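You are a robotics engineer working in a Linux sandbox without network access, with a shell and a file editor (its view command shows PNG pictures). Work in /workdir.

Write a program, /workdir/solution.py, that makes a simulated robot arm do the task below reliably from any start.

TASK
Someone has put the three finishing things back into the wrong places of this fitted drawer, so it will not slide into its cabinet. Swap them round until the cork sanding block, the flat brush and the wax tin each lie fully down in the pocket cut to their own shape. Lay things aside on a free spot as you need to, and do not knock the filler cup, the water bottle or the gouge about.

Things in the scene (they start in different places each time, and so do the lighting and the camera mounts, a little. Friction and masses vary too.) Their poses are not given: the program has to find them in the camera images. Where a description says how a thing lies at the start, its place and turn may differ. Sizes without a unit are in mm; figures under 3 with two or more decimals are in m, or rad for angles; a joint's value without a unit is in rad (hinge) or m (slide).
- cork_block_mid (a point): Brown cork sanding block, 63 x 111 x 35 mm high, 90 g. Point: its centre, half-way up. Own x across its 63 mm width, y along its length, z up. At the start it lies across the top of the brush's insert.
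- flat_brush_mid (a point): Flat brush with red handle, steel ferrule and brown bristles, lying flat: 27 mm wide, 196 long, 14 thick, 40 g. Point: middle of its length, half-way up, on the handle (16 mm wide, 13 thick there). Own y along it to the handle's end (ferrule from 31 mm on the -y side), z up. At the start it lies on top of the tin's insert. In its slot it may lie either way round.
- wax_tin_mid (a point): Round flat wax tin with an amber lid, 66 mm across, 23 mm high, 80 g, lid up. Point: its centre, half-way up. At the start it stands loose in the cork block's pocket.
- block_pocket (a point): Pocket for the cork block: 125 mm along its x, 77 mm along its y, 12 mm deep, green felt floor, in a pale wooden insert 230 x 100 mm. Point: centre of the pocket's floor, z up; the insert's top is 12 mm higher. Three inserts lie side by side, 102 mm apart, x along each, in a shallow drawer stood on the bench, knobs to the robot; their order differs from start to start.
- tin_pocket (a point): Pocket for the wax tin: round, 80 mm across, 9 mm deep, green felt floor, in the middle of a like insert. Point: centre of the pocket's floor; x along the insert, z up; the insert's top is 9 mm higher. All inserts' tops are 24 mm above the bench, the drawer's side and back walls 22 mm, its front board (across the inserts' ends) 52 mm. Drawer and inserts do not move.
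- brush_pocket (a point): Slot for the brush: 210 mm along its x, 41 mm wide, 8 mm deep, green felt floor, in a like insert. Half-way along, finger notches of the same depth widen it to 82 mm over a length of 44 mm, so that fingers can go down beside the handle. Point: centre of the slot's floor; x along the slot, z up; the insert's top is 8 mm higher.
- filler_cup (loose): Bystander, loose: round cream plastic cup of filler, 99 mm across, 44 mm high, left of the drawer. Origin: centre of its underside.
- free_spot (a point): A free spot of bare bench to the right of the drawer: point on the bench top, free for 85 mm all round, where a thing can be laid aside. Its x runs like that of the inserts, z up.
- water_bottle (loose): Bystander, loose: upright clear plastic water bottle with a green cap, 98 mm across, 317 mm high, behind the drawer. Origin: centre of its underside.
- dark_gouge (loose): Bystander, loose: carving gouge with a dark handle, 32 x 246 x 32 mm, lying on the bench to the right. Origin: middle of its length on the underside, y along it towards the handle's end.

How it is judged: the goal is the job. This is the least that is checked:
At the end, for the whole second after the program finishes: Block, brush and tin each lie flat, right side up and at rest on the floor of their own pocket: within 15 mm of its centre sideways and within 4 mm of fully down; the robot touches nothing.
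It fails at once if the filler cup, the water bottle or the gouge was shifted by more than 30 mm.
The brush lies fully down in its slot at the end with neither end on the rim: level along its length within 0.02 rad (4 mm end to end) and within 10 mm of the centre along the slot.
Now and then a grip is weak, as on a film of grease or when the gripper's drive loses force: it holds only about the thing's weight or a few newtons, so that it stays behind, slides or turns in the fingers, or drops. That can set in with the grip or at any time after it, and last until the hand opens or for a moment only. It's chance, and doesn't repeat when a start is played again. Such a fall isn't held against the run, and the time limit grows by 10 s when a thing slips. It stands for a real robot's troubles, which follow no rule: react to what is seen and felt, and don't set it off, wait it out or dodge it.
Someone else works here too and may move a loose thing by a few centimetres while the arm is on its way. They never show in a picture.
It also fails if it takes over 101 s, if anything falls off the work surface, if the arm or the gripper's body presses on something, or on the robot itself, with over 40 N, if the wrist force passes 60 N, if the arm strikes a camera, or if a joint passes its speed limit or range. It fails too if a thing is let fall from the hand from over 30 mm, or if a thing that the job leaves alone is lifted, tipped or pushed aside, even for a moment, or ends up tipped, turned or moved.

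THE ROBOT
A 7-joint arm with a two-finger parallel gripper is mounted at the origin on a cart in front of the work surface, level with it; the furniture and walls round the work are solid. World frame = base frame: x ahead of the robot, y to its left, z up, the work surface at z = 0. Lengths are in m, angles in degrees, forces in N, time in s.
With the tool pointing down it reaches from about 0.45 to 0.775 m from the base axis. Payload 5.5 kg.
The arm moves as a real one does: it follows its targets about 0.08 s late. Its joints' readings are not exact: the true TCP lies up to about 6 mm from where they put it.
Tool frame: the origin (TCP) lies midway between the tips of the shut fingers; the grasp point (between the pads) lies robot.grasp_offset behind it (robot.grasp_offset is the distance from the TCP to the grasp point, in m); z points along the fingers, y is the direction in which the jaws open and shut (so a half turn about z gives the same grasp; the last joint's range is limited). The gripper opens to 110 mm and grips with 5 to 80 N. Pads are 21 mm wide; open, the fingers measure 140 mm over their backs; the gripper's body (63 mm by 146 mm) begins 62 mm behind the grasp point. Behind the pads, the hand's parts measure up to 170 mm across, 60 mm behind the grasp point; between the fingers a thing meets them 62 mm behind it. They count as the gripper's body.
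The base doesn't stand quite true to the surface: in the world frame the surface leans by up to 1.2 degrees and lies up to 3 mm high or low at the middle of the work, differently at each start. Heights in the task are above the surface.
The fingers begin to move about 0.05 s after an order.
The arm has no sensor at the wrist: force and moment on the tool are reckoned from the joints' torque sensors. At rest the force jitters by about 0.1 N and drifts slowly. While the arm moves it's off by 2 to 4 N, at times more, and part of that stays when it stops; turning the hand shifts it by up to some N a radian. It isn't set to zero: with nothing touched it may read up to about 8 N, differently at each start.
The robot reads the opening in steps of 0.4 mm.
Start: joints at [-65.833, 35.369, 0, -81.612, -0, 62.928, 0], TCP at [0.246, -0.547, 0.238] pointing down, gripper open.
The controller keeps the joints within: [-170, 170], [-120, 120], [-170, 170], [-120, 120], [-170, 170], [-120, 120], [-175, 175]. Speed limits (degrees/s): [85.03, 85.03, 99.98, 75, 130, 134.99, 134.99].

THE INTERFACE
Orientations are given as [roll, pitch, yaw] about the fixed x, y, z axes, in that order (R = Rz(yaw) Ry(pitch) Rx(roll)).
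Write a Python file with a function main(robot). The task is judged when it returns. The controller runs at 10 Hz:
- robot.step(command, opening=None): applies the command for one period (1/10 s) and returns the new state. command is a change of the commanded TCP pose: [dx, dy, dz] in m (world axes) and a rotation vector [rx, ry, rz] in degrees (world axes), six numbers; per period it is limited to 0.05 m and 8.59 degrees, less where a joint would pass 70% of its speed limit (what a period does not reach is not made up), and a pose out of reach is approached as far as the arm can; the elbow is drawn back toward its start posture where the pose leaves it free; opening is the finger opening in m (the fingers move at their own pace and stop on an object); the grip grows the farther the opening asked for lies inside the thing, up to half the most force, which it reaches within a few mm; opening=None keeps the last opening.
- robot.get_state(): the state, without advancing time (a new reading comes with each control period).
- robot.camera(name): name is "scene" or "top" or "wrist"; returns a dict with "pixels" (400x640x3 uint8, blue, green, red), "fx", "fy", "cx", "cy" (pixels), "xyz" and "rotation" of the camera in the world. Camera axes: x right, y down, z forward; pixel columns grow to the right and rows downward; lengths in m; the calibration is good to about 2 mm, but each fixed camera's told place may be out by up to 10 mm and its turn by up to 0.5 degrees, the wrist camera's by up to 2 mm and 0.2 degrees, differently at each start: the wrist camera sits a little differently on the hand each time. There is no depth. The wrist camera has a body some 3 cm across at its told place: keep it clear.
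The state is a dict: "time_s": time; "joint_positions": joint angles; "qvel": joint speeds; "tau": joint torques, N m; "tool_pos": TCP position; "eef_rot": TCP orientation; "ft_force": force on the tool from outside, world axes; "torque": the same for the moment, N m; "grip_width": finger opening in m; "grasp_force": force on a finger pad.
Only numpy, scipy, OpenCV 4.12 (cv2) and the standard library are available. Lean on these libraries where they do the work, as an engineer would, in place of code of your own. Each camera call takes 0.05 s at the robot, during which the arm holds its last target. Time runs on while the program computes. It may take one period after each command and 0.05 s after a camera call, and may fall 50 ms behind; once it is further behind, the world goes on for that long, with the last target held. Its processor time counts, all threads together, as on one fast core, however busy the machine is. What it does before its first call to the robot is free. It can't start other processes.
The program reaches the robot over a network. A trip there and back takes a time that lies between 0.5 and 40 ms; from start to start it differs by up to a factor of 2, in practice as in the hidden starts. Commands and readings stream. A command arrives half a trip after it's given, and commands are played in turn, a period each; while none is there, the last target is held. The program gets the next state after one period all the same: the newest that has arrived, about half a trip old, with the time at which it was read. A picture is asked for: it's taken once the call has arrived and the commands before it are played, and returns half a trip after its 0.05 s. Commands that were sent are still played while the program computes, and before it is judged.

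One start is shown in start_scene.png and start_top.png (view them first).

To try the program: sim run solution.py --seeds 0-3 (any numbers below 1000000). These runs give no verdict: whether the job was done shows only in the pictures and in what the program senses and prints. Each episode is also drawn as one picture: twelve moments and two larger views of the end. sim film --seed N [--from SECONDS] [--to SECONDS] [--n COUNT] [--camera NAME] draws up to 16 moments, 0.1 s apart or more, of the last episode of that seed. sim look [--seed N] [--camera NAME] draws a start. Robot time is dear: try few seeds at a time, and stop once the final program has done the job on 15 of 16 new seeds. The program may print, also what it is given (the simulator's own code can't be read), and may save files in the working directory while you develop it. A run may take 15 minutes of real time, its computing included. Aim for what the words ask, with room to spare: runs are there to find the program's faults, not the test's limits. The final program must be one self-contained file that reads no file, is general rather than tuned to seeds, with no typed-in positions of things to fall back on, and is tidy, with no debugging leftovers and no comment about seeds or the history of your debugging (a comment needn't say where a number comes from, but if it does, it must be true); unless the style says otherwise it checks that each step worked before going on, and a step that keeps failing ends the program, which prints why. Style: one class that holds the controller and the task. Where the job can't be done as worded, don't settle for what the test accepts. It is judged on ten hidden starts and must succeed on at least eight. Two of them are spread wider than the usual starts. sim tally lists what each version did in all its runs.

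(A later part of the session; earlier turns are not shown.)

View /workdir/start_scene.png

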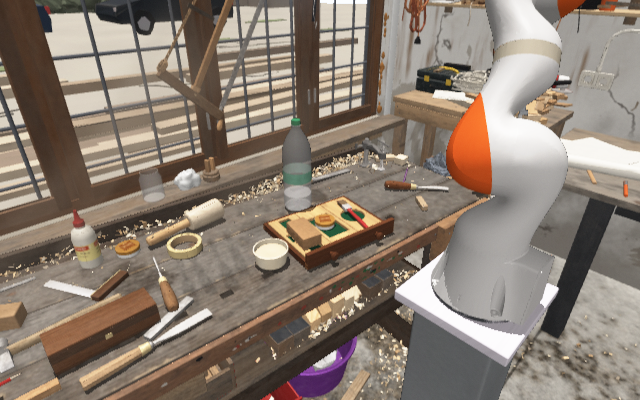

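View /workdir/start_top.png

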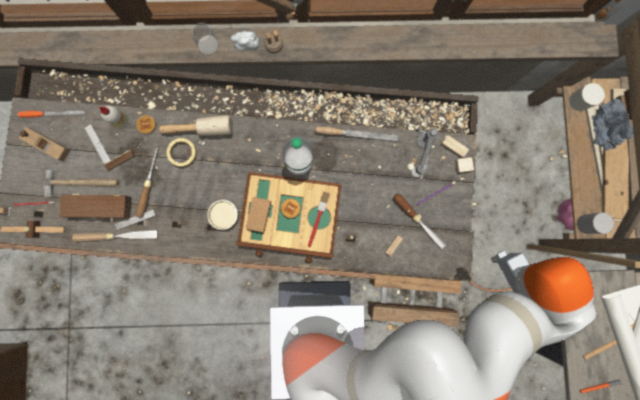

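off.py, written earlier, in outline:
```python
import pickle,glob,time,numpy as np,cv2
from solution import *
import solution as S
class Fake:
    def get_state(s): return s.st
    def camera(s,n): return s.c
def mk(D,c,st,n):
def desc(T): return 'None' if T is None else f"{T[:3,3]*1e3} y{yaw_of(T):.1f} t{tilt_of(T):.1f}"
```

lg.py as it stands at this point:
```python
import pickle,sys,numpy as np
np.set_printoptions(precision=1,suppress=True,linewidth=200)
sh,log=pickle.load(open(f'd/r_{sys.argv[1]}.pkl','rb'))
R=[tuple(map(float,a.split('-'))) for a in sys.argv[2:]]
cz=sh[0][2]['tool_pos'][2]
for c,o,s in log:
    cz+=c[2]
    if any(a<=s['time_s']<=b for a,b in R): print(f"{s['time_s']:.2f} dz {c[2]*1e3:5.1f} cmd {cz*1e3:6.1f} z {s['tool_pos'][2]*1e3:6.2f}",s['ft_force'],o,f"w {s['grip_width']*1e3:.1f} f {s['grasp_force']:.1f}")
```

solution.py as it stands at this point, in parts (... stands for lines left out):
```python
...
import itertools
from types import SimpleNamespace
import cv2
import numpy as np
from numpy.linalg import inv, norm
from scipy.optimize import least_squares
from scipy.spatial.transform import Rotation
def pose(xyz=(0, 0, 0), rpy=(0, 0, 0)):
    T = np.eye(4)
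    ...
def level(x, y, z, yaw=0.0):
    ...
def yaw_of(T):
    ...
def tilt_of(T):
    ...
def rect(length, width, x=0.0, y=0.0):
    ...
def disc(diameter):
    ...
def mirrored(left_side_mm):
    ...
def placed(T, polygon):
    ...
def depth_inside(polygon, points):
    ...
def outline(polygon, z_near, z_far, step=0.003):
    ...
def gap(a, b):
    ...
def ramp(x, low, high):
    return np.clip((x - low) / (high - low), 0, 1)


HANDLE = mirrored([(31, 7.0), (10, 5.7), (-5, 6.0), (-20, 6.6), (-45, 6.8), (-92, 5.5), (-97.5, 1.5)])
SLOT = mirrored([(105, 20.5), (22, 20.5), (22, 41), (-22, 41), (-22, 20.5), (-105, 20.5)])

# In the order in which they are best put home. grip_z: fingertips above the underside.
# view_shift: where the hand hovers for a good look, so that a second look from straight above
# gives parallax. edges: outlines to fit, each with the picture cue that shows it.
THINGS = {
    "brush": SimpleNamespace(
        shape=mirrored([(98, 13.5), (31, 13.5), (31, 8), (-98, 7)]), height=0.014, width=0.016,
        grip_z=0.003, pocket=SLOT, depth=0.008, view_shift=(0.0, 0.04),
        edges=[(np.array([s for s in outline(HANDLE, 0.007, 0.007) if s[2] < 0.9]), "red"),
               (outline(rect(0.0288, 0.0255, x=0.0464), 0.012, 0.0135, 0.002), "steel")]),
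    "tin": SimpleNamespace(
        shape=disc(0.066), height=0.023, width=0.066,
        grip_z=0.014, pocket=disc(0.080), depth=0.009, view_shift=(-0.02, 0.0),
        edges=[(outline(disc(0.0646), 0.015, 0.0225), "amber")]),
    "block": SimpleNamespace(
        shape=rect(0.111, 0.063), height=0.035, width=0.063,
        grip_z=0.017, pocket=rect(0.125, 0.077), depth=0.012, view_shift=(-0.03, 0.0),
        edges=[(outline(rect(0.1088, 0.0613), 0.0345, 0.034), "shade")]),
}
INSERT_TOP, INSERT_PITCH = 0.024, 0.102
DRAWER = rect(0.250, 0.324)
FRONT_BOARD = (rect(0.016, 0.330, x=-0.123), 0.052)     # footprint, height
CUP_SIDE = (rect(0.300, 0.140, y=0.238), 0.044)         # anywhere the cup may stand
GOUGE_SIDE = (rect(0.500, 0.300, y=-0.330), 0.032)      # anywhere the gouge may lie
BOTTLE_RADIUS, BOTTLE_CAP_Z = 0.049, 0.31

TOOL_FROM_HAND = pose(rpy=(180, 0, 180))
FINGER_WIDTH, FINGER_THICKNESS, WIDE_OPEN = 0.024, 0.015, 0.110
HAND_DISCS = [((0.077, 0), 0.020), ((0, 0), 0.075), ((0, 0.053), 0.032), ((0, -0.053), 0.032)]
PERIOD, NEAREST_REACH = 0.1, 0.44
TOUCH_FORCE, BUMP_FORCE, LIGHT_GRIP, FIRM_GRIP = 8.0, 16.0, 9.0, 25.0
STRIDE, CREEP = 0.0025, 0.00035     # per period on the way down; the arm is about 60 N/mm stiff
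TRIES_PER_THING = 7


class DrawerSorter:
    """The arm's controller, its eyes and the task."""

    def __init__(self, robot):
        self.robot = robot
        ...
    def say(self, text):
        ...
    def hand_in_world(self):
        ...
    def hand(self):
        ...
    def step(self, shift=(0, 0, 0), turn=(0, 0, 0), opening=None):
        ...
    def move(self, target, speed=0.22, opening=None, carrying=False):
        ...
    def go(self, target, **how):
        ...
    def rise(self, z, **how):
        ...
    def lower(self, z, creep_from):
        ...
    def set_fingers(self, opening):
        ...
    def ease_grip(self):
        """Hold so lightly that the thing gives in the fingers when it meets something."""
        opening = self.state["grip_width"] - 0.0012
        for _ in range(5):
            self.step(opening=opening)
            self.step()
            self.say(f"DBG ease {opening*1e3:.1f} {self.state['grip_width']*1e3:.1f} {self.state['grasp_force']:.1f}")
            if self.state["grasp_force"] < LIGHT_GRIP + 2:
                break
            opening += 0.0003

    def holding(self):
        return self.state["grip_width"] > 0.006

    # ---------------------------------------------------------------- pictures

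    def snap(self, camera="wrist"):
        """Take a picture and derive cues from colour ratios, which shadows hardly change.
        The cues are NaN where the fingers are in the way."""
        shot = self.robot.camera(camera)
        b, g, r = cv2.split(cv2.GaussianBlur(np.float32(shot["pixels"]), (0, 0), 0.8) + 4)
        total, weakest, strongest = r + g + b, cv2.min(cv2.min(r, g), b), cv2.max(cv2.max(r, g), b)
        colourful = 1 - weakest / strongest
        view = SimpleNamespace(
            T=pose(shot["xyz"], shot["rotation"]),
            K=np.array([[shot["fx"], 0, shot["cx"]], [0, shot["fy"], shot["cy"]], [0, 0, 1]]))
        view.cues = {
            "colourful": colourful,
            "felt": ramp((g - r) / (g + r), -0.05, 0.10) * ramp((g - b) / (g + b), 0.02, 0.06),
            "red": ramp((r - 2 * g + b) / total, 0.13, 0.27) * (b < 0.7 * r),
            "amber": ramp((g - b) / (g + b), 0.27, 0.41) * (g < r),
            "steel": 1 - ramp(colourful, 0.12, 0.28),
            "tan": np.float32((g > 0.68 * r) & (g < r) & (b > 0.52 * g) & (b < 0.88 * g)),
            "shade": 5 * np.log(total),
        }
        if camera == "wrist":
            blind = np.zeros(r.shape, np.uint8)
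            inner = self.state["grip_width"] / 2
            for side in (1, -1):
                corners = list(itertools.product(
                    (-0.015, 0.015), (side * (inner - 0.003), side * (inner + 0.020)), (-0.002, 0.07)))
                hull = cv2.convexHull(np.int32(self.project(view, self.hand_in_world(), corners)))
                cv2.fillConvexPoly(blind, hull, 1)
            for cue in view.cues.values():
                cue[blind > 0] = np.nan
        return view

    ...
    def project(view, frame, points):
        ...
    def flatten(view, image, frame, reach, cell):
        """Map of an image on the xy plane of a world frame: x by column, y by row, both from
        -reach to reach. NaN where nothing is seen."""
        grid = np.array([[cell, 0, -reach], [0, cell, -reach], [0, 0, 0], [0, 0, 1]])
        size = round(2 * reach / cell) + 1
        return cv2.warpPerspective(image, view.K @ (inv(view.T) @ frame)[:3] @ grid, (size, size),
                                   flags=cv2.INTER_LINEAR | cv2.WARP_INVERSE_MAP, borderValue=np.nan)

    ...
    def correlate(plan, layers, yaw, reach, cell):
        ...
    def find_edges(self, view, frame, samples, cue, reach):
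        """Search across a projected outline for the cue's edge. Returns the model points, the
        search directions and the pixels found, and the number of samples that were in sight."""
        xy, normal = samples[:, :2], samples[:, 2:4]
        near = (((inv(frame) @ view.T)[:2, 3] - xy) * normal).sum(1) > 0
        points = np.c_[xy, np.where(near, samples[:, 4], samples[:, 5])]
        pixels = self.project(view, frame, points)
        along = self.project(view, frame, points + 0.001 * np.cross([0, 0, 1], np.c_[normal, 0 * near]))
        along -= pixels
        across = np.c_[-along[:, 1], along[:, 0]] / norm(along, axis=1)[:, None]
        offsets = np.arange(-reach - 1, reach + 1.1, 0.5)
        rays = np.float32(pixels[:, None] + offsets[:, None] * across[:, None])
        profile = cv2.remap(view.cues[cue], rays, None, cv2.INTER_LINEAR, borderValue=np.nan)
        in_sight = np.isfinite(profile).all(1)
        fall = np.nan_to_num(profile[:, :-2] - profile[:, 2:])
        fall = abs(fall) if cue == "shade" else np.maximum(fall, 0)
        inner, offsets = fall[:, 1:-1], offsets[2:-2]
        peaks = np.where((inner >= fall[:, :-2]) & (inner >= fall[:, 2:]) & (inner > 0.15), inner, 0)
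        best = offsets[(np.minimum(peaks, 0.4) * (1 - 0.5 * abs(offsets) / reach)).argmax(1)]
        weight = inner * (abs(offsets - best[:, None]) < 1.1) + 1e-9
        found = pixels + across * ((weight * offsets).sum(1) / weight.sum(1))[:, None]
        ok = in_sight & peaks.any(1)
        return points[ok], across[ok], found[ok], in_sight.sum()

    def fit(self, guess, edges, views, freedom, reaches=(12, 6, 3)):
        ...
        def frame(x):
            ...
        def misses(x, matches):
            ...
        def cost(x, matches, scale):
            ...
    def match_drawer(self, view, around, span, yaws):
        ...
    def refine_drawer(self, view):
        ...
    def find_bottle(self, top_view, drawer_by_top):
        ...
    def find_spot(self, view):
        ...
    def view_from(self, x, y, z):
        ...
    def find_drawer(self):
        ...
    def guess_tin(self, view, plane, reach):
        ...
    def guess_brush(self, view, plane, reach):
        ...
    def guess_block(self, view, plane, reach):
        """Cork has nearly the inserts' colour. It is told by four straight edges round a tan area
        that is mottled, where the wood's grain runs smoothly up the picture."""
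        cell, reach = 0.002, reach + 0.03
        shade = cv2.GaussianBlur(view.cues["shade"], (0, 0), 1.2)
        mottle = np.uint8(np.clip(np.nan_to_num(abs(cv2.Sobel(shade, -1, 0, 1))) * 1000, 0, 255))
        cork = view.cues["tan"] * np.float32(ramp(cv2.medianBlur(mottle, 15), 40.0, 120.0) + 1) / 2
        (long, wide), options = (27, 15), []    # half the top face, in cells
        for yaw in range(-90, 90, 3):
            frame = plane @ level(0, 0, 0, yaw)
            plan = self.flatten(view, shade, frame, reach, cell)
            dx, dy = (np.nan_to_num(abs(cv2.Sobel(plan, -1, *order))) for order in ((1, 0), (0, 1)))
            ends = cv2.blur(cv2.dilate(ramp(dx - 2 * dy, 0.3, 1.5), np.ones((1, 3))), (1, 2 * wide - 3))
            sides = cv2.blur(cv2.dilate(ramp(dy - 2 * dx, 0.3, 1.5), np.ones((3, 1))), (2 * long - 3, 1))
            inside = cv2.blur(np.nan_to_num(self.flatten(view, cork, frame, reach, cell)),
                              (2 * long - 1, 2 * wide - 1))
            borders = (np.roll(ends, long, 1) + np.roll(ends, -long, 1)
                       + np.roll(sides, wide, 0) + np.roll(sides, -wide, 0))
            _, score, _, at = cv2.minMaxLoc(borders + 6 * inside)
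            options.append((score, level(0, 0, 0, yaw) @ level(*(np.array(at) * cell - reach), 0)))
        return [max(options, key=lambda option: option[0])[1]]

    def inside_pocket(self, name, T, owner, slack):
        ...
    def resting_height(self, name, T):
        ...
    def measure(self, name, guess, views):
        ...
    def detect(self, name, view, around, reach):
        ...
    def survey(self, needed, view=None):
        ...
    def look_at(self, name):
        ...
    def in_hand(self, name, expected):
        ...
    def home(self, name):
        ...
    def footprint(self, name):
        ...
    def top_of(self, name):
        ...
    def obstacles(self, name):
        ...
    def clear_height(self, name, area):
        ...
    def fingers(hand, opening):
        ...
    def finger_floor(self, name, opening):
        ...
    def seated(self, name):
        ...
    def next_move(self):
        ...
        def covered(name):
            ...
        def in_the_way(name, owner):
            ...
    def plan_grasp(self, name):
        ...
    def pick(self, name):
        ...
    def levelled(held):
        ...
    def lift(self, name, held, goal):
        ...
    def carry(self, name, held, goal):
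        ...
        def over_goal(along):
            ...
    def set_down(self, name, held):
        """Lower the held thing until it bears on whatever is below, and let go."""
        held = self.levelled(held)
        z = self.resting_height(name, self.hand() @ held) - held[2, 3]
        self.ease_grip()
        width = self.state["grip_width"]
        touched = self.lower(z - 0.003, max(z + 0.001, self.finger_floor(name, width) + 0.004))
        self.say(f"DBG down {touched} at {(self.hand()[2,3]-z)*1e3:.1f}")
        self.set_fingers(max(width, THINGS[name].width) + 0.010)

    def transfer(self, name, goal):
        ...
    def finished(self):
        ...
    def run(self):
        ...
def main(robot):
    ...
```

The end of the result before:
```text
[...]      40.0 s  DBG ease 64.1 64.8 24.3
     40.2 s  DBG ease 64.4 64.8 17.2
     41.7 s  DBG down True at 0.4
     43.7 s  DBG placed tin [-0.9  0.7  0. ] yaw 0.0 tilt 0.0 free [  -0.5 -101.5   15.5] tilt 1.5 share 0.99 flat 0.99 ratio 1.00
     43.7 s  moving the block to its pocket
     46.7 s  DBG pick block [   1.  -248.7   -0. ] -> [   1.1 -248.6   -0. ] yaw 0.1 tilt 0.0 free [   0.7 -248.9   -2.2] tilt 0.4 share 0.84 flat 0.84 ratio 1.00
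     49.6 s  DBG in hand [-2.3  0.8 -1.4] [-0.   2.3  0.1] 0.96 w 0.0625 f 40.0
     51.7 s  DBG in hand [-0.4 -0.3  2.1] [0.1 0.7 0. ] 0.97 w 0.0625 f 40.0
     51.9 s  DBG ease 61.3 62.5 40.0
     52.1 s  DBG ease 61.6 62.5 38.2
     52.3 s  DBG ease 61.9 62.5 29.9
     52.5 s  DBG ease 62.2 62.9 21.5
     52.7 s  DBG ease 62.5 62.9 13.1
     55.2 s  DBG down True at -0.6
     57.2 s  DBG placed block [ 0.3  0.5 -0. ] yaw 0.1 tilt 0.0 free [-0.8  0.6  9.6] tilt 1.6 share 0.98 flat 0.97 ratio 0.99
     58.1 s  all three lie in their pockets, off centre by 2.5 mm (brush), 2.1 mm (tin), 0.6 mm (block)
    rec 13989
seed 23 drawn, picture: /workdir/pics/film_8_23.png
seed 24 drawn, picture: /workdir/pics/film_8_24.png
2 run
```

```bash
cd /workdir; cat > ov.py <<'E'
from off import *
import sys
def draw(D,v,im,name,W,col):
    for E,cue in THINGS[name].edges:
        near=(((inv(W)@v.T)[:2,3]-E[:,:2])*E[:,2:4]).sum(1)>0
        for p in D.project(v,W,np.c_[E[:,:2],np.where(near,E[:,4],E[:,5])]): cv2.circle(im,tuple(int(a*16) for a in p),12,col,-1,cv2.LINE_AA,4)
if __name__=='__main__':
    sh,log=pickle.load(open(f'd/r_{sys.argv[1]}.pkl','rb'))
    a,b=map(float,sys.argv[2].split('-'))
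    R=Fake();R.st=sh[0][2];D=DrawerSorter(R);ims=[]
    for i,(n,c,st,dr,py,th) in enumerate(sh):
        if n!='wrist' or not a<=st['time_s']<=b: continue
        v=mk(D,c,st,n);im=c['pixels'].copy()
        nx=sh[min(i+1,len(sh)-1)]
        for k,T in nx[5].items(): draw(D,v,im,k,nx[3]@T,(255,0,0))
        cv2.putText(im,f"{i} {st['time_s']:.1f}",(5,20),0,.6,(255,255,255),2);ims.append(im)
    ims=ims[:12]
    while len(ims)%3: ims.append(ims[0]*0)
    cv2.imwrite('m.png',np.vstack([np.hstack(ims[k:k+3]) for k in range(0,len(ims),3)]))
E
python3 ov.py 13989 3-30
```

View /workdir/m.png

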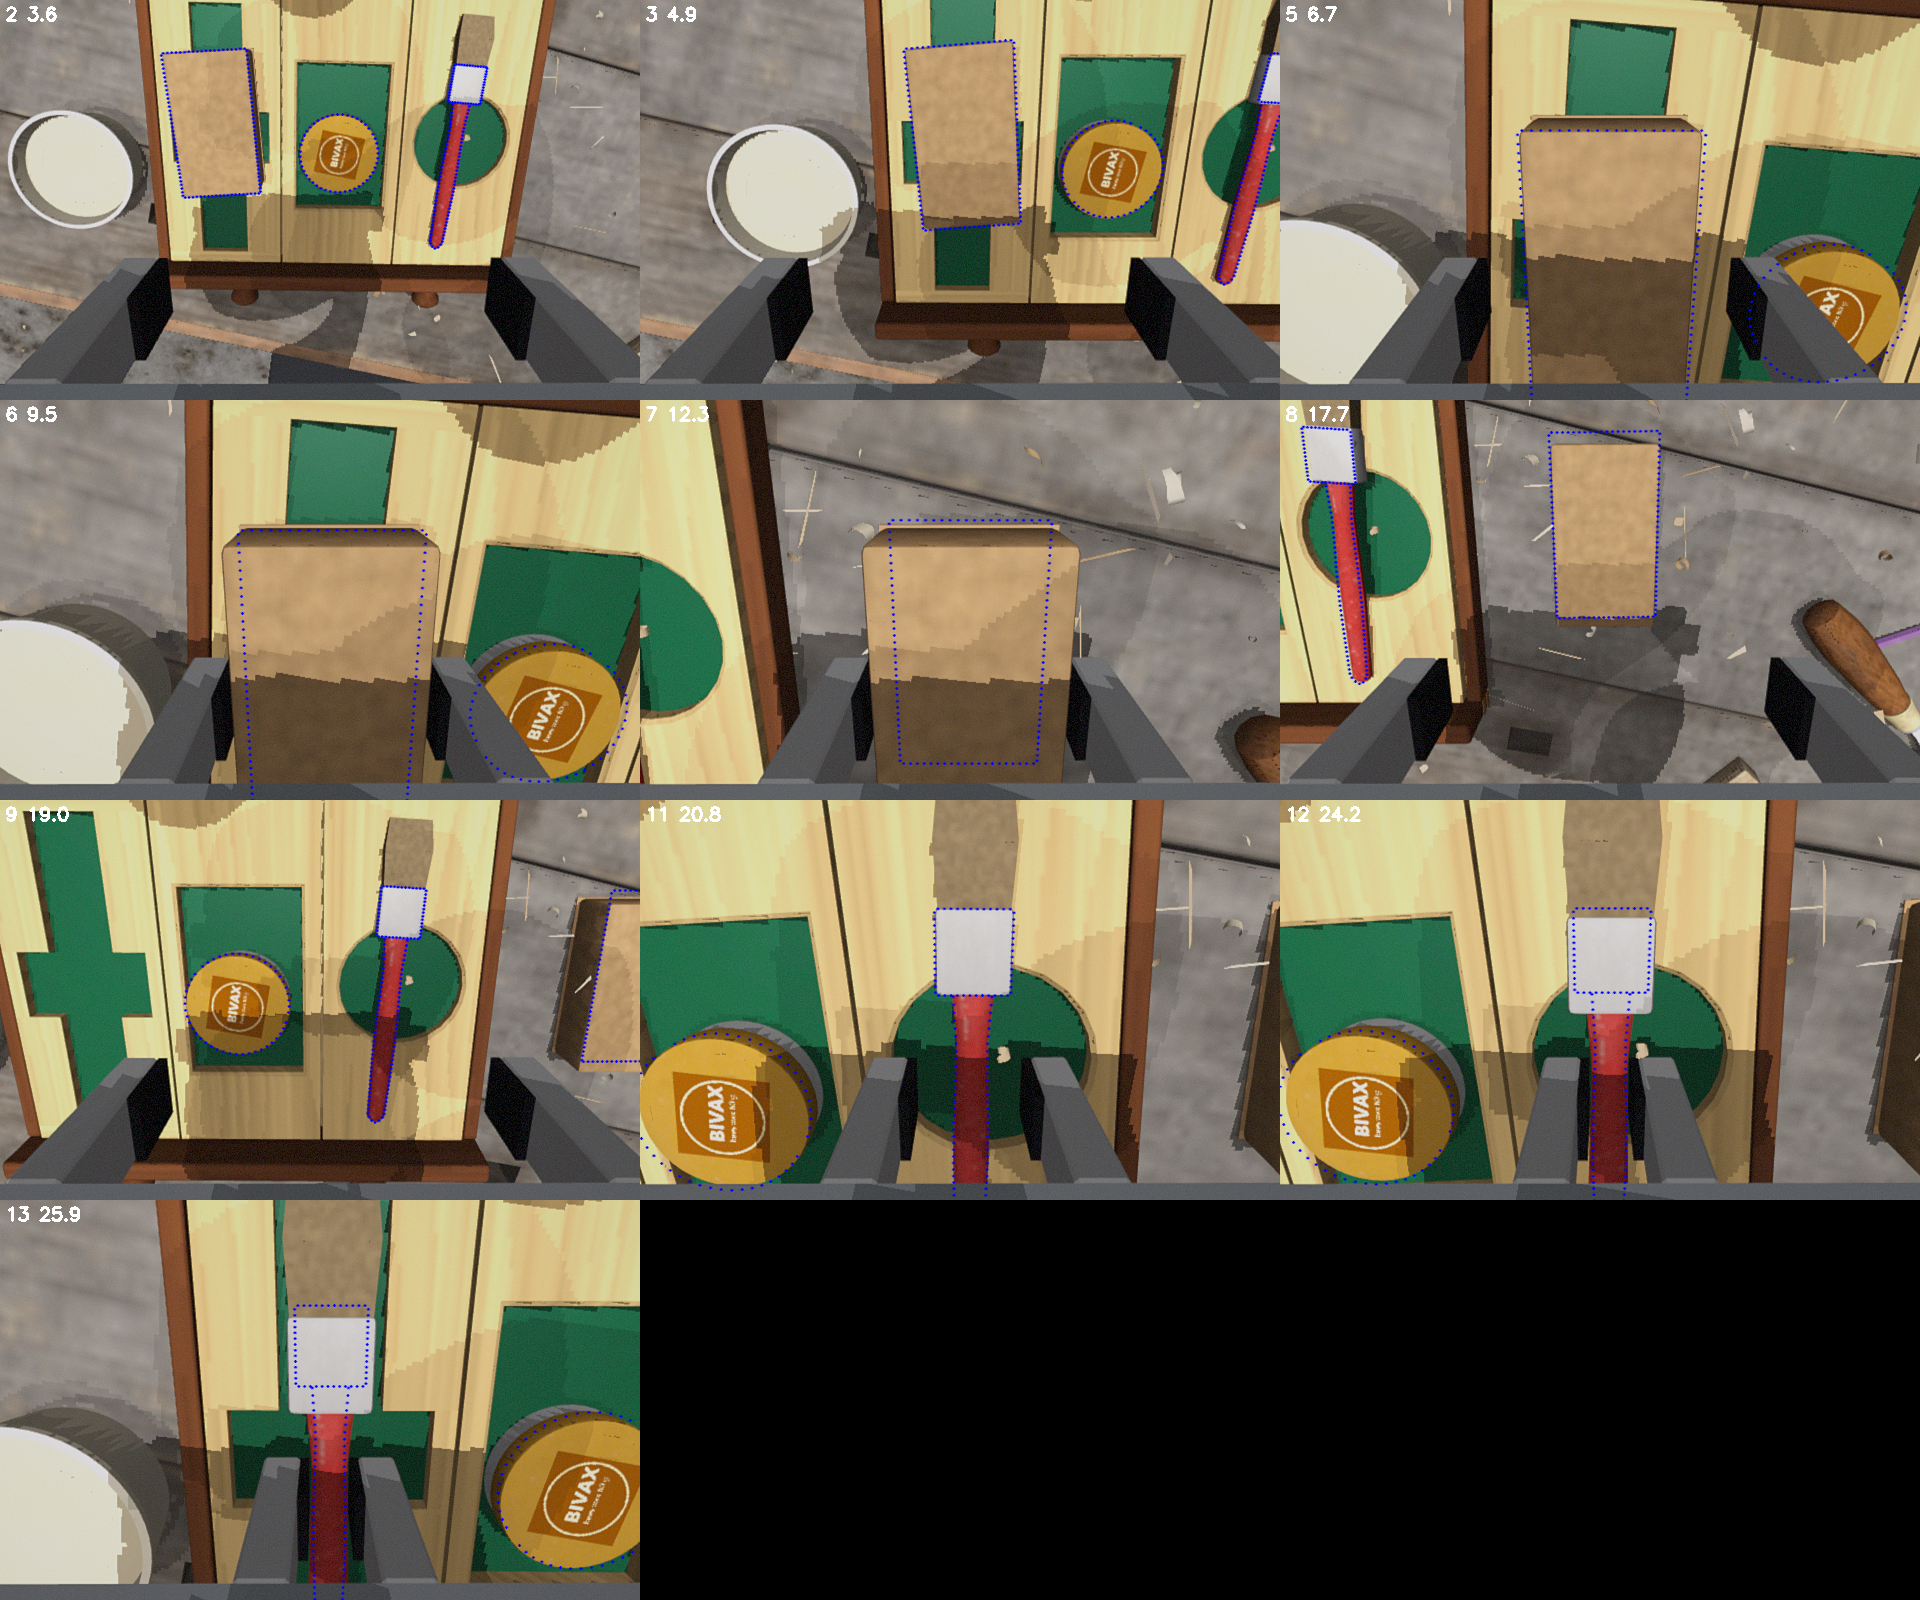

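```bash
cd /workdir; cat > ed.py <<'E'
s=open('solution.py').read()
def rep(a,b,n=1):
    global s
    assert s.count(a)==n,(a,s.count(a)); s=s.replace(a,b)
def between(a,b,new):
    global s
    i=s.index(a); j=s.index(b,i); s=s[:i]+new+s[j:]
def save(): open('solution.py','w').write(s)
E
python3 - <<'E'
from ed import *
rep('0.034), "shade")','0.034), "contrast")')
rep('''            "shade": 5 * np.log(total),
''','''            "shade": shade,
            "contrast": cv2.merge([shade, 5 * (r - b) / (r + b), 5 * (g - r) / (g + r)]),
''')
rep("        colourful = 1 - weakest / strongest\n","        colourful, shade = 1 - weakest / strongest, 5 * np.log(total)\n")
between("            for side in (1, -1):\n                corners","            for cue in view.cues.values","""            boxes = [((-0.015, 0.015), (side * (inner - 0.003), side * (inner + 0.020)), (-0.002, 0.07))
                     for side in (1, -1)] + [((0, 0.035), (-0.08, 0.08), (0.07, 0.075))]
            for box in boxes:
                corners = self.project(view, self.hand_in_world(), list(itertools.product(*box)))
                cv2.fillConvexPoly(blind, cv2.convexHull(np.int32(corners)), 1)
""")
rep("where the fingers are in the way","where the hand is in the way")
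rep("borderValue=np.nan)","borderValue=UNSEEN)",2)
rep("TRIES_PER_THING = 7","TRIES_PER_THING = 7\nUNSEEN = (np.nan,) * 3")
rep("        in_sight = np.isfinite(profile).all(1)\n","        in_sight = np.isfinite(profile).reshape(len(rays), -1).all(1)\n")
rep('abs(fall) if cue == "shade" else np.maximum(fall, 0)','norm(fall, axis=2) if fall.ndim == 3 else np.maximum(fall, 0)')
rep('''        shade = cv2.GaussianBlur(view.cues["shade"], (0, 0), 1.2)
''','''        shade, contrast = (cv2.GaussianBlur(view.cues[cue], (0, 0), 1.2) for cue in ("shade", "contrast"))
''')
rep('''            plan = self.flatten(view, shade, frame, reach, cell)
            dx, dy = (np.nan_to_num(abs(cv2.Sobel(plan, -1, *order))) for order in ((1, 0), (0, 1)))
''','''            plan = self.flatten(view, contrast, frame, reach, cell)
            dx, dy = (np.nan_to_num(cv2.transform(abs(cv2.Sobel(plan, -1, *order)), np.ones((1, 3))))
                      for order in ((1, 0), (0, 1)))
''')
between("        opening = self.state[\"grip_width\"] - 0.0012","    def holding",'''        opening = self.state["grip_width"] - 0.0002
        for _ in range(4):
            self.step(opening=opening)
            self.step()
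            self.say(f"DBG ease {opening*1e3:.1f} {self.state['grip_width']*1e3:.1f} {self.state['grasp_force']:.1f}")
            excess = self.state["grasp_force"] - LIGHT_GRIP
            if excess < 2:
                break
            opening += excess / GRIP_STIFFNESS

''')
rep("STRIDE, CREEP =","GRIP_STIFFNESS = 27000              # N of grip per m that the ordered opening lies inside the thing\nSTRIDE, CREEP =")
rep('''        self.ease_grip()
        width = self.state["grip_width"]
''','''        width = self.state["grip_width"]
        if self.inside_pocket(name, self.hand() @ held, name, 0) or z + held[2, 3] < 0.001:
            self.lower(z + 0.026, z)
        self.ease_grip()
''')
save()
E
cat > reg.py <<'E'
from off import *
import sys
# re-detect in every open-hand picture; compare with the pose the program next held for the thing
for f in sorted(glob.glob('d/r_*')) if len(sys.argv)<2 else [f'd/r_{a}.pkl' for a in sys.argv[1:]]:
    sh,log=pickle.load(open(f,'rb'));R=Fake();R.st=sh[0][2];D=DrawerSorter(R);print(f)
    for i,(n,c,st,dr,py,th) in enumerate(sh):
        if n!='wrist' or st['grip_width']<.1 or i<2: continue
        nx=sh[min(i+1,len(sh)-1)];D.drawer=nx[3];D.pocket_y=nx[4];v=mk(D,c,st,n);h=D.hand();out=f"  {i:2d} z{h[2,3]*1e3:4.0f}"
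        for k,T0 in nx[5].items():
            if h[2,3]<.22 and norm(T0[:2,3]-h[:2,3])>.07 or norm(T0[:2,3]-h[:2,3])>.2: continue
            t=time.time();T=D.detect(k,v,h[:2,3] if h[2,3]>.22 else T0[:2,3],.21 if h[2,3]>.22 else .1)
            out+=f" | {k} {desc(T)}"+(' !!!' if T is None or norm(T[:3,3]-T0[:3,3])>.003 else '')+f" {time.time()-t:.2f}s"
        print(out)
E
OMP_NUM_THREADS=1 python3 reg.py
```

```text
d/r_13989.pkl
   2 z 261 | brush [  1.6 -93.2  24. ] y-3.6 t0.0 0.04s | tin [-11.    2.6  12. ] y-0.0 t0.0 0.01s | block [14.2 99.9 24. ] y4.5 t0.0 0.13s
   3 z 184 | block [ 13.4 100.4  24. ] y4.5 t0.0 0.06s
   8 z 160 | block [  -0.4 -249.2   -0. ] y0.4 t0.0 !!! 0.06s
   9 z 163 | brush [  1.2 -93.5  24. ] y-3.5 t0.0 0.03s | tin [-10.7   1.7  12. ] y0.0 t0.0 0.01s
  14 z 156 | brush [  2.2 102.5  16. ] y-0.4 t0.0 0.03s | tin [-10.2   2.9  12. ] y-0.0 t0.0 0.01s
  15 z 160 | tin [-10.3   2.   12. ] y0.0 t0.0 0.01s
  20 z 163 | tin [  -1.1 -101.3   15. ] y0.0 t0.0 0.01s
  21 z 160 | block [   1.2 -248.9   -0. ] y0.1 t0.0 0.07s
  26 z 172 | block [ 0.7  0.6 12. ] y0.1 t0.0 0.06s
  27 z 230 | brush [  2.5 102.   16. ] y-0.3 t0.0 0.04s | tin [  -1.7 -100.8   15. ] y-0.0 t0.0 0.01s | block [ 0.2  0.5 12. ] y0.1 t0.0 0.15s
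d/r_4074.pkl
   2 z 262 | brush [   2.1 -100.7   24. ] y4.5 t0.0 0.03s | tin [ 5.3 -0.7 12. ] y-0.0 t0.0 0.01s | block [-25.3  99.5  24. ] y-0.6 t0.0 0.14s
   3 z 184 | block [-26.2  99.5  24. ] y-0.4 t0.0 0.06s
   8 z 160 | block [ -54.2 -250.8   -0. ] y-0.3 t0.0 0.06s
   9 z 163 | brush [   1.7 -100.7   24. ] y4.5 t0.0 0.03s | tin [ 5.4 -0.9 12. ] y0.0 t0.0 0.01s
  14 z 155 | brush [  1.5 101.1  16. ] y0.3 t0.0 0.04s | tin [ 5.8 -0.  12. ] y-0.0 t0.0 0.01s
  15 z 160 | tin [ 6.  -0.6 12. ] y0.0 t0.0 0.01s
  20 z 163 | tin [  -1.4 -103.    15. ] y-0.0 t0.0 0.01s
  21 z 160 | block [ -52.7 -250.8   -0. ] y-0.0 t0.0 0.06s
  26 z 172 | block [ 0. -1. 12.] y-0.5 t0.0 0.07s
  27 z 230 | brush [  1.5 100.9  16. ] y0.6 t0.0 0.05s | tin [  -2.1 -102.6   15. ] y-0.0 t0.0 0.01s | block [-0.2 -1.3 12. ] y-0.6 t0.0 0.14s
d/r_55603.pkl
   2 z 259 | brush [-11.7 104.5  24. ] y2.4 t0.0 0.04s | tin [-5.7  3.9 12. ] y-0.0 t0.0 0.01s | block [   2.4 -100.5   26.8] y-7.2 t4.6 !!! 0.14s
   3 z 184 | block [   2.3 -104.2   24. ] y-5.9 t0.0 0.06s
   9 z 160 | block [   0.3 -251.4   -0. ] y0.0 t0.0 0.06s
  10 z 163 | brush [-12.8 104.2  24. ] y2.4 t0.0 0.04s | tin [-6.4  4.3 12. ] y-0.0 t0.0 0.01s
  16 z 155 | brush [   0.5 -102.7   16. ] y0.4 t0.0 0.03s | tin [-5.1  3.  12. ] y0.0 t0.0 0.01s
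  17 z 160 | tin [-5.6  3.4 12. ] y-0.0 t0.0 0.01s
  23 z 163 | tin [ -0.5 100.8  15. ] y-0.0 t0.0 0.01s
  24 z 160 | block [   1.3 -251.4   -0. ] y0.1 t0.0 0.06s
  30 z 172 | block [ 1.  -1.4 12. ] y0.1 t0.0 0.06s
d/r_97207.pkl
   2 z 259 | brush [  4.  101.7  24. ] y9.9 t0.0 0.04s | tin [-24.  -98.6  12. ] y-0.0 t0.0 0.01s | block [ 8.9  1.1 24. ] y-6.3 t0.0 0.14s
   3 z 184 | block [ 9.1  1.1 24. ] y-6.2 t0.0 0.06s
   8 z 162 | block [  -1.3 -251.2   -0. ] y-0.0 t0.0 0.06s
   9 z 163 | brush [  2.6 102.   24. ] y9.8 t0.0 0.04s
  14 z 156 | brush [ 0.9 -0.7 16. ] y0.1 t0.0 0.03s
  15 z 160 | tin [-23.  -99.3  12. ] y0.0 t0.0 0.01s
  20 z 163 | tin [ -0.5 100.8  15. ] y-0.0 t0.0 0.01s
  21 z 160 | block [   1.2 -251.2    0. ] y0.2 t0.0 0.06s
  26 z 172 | block [   0.  -103.1   12. ] y-0.2 t0.0 0.06s
  27 z 230 | brush [ 1.2 -1.3 16. ] y0.1 t0.0 0.03s | tin [ 0.1 99.9 15. ] y0.0 t0.0 0.01s | block [   3.8 -110.6   22. ] y2.7 t14.1 0.14s
  28 z 182 | block [   0.2 -103.3   12. ] y-0.2 t0.0 !!! 0.06s
```

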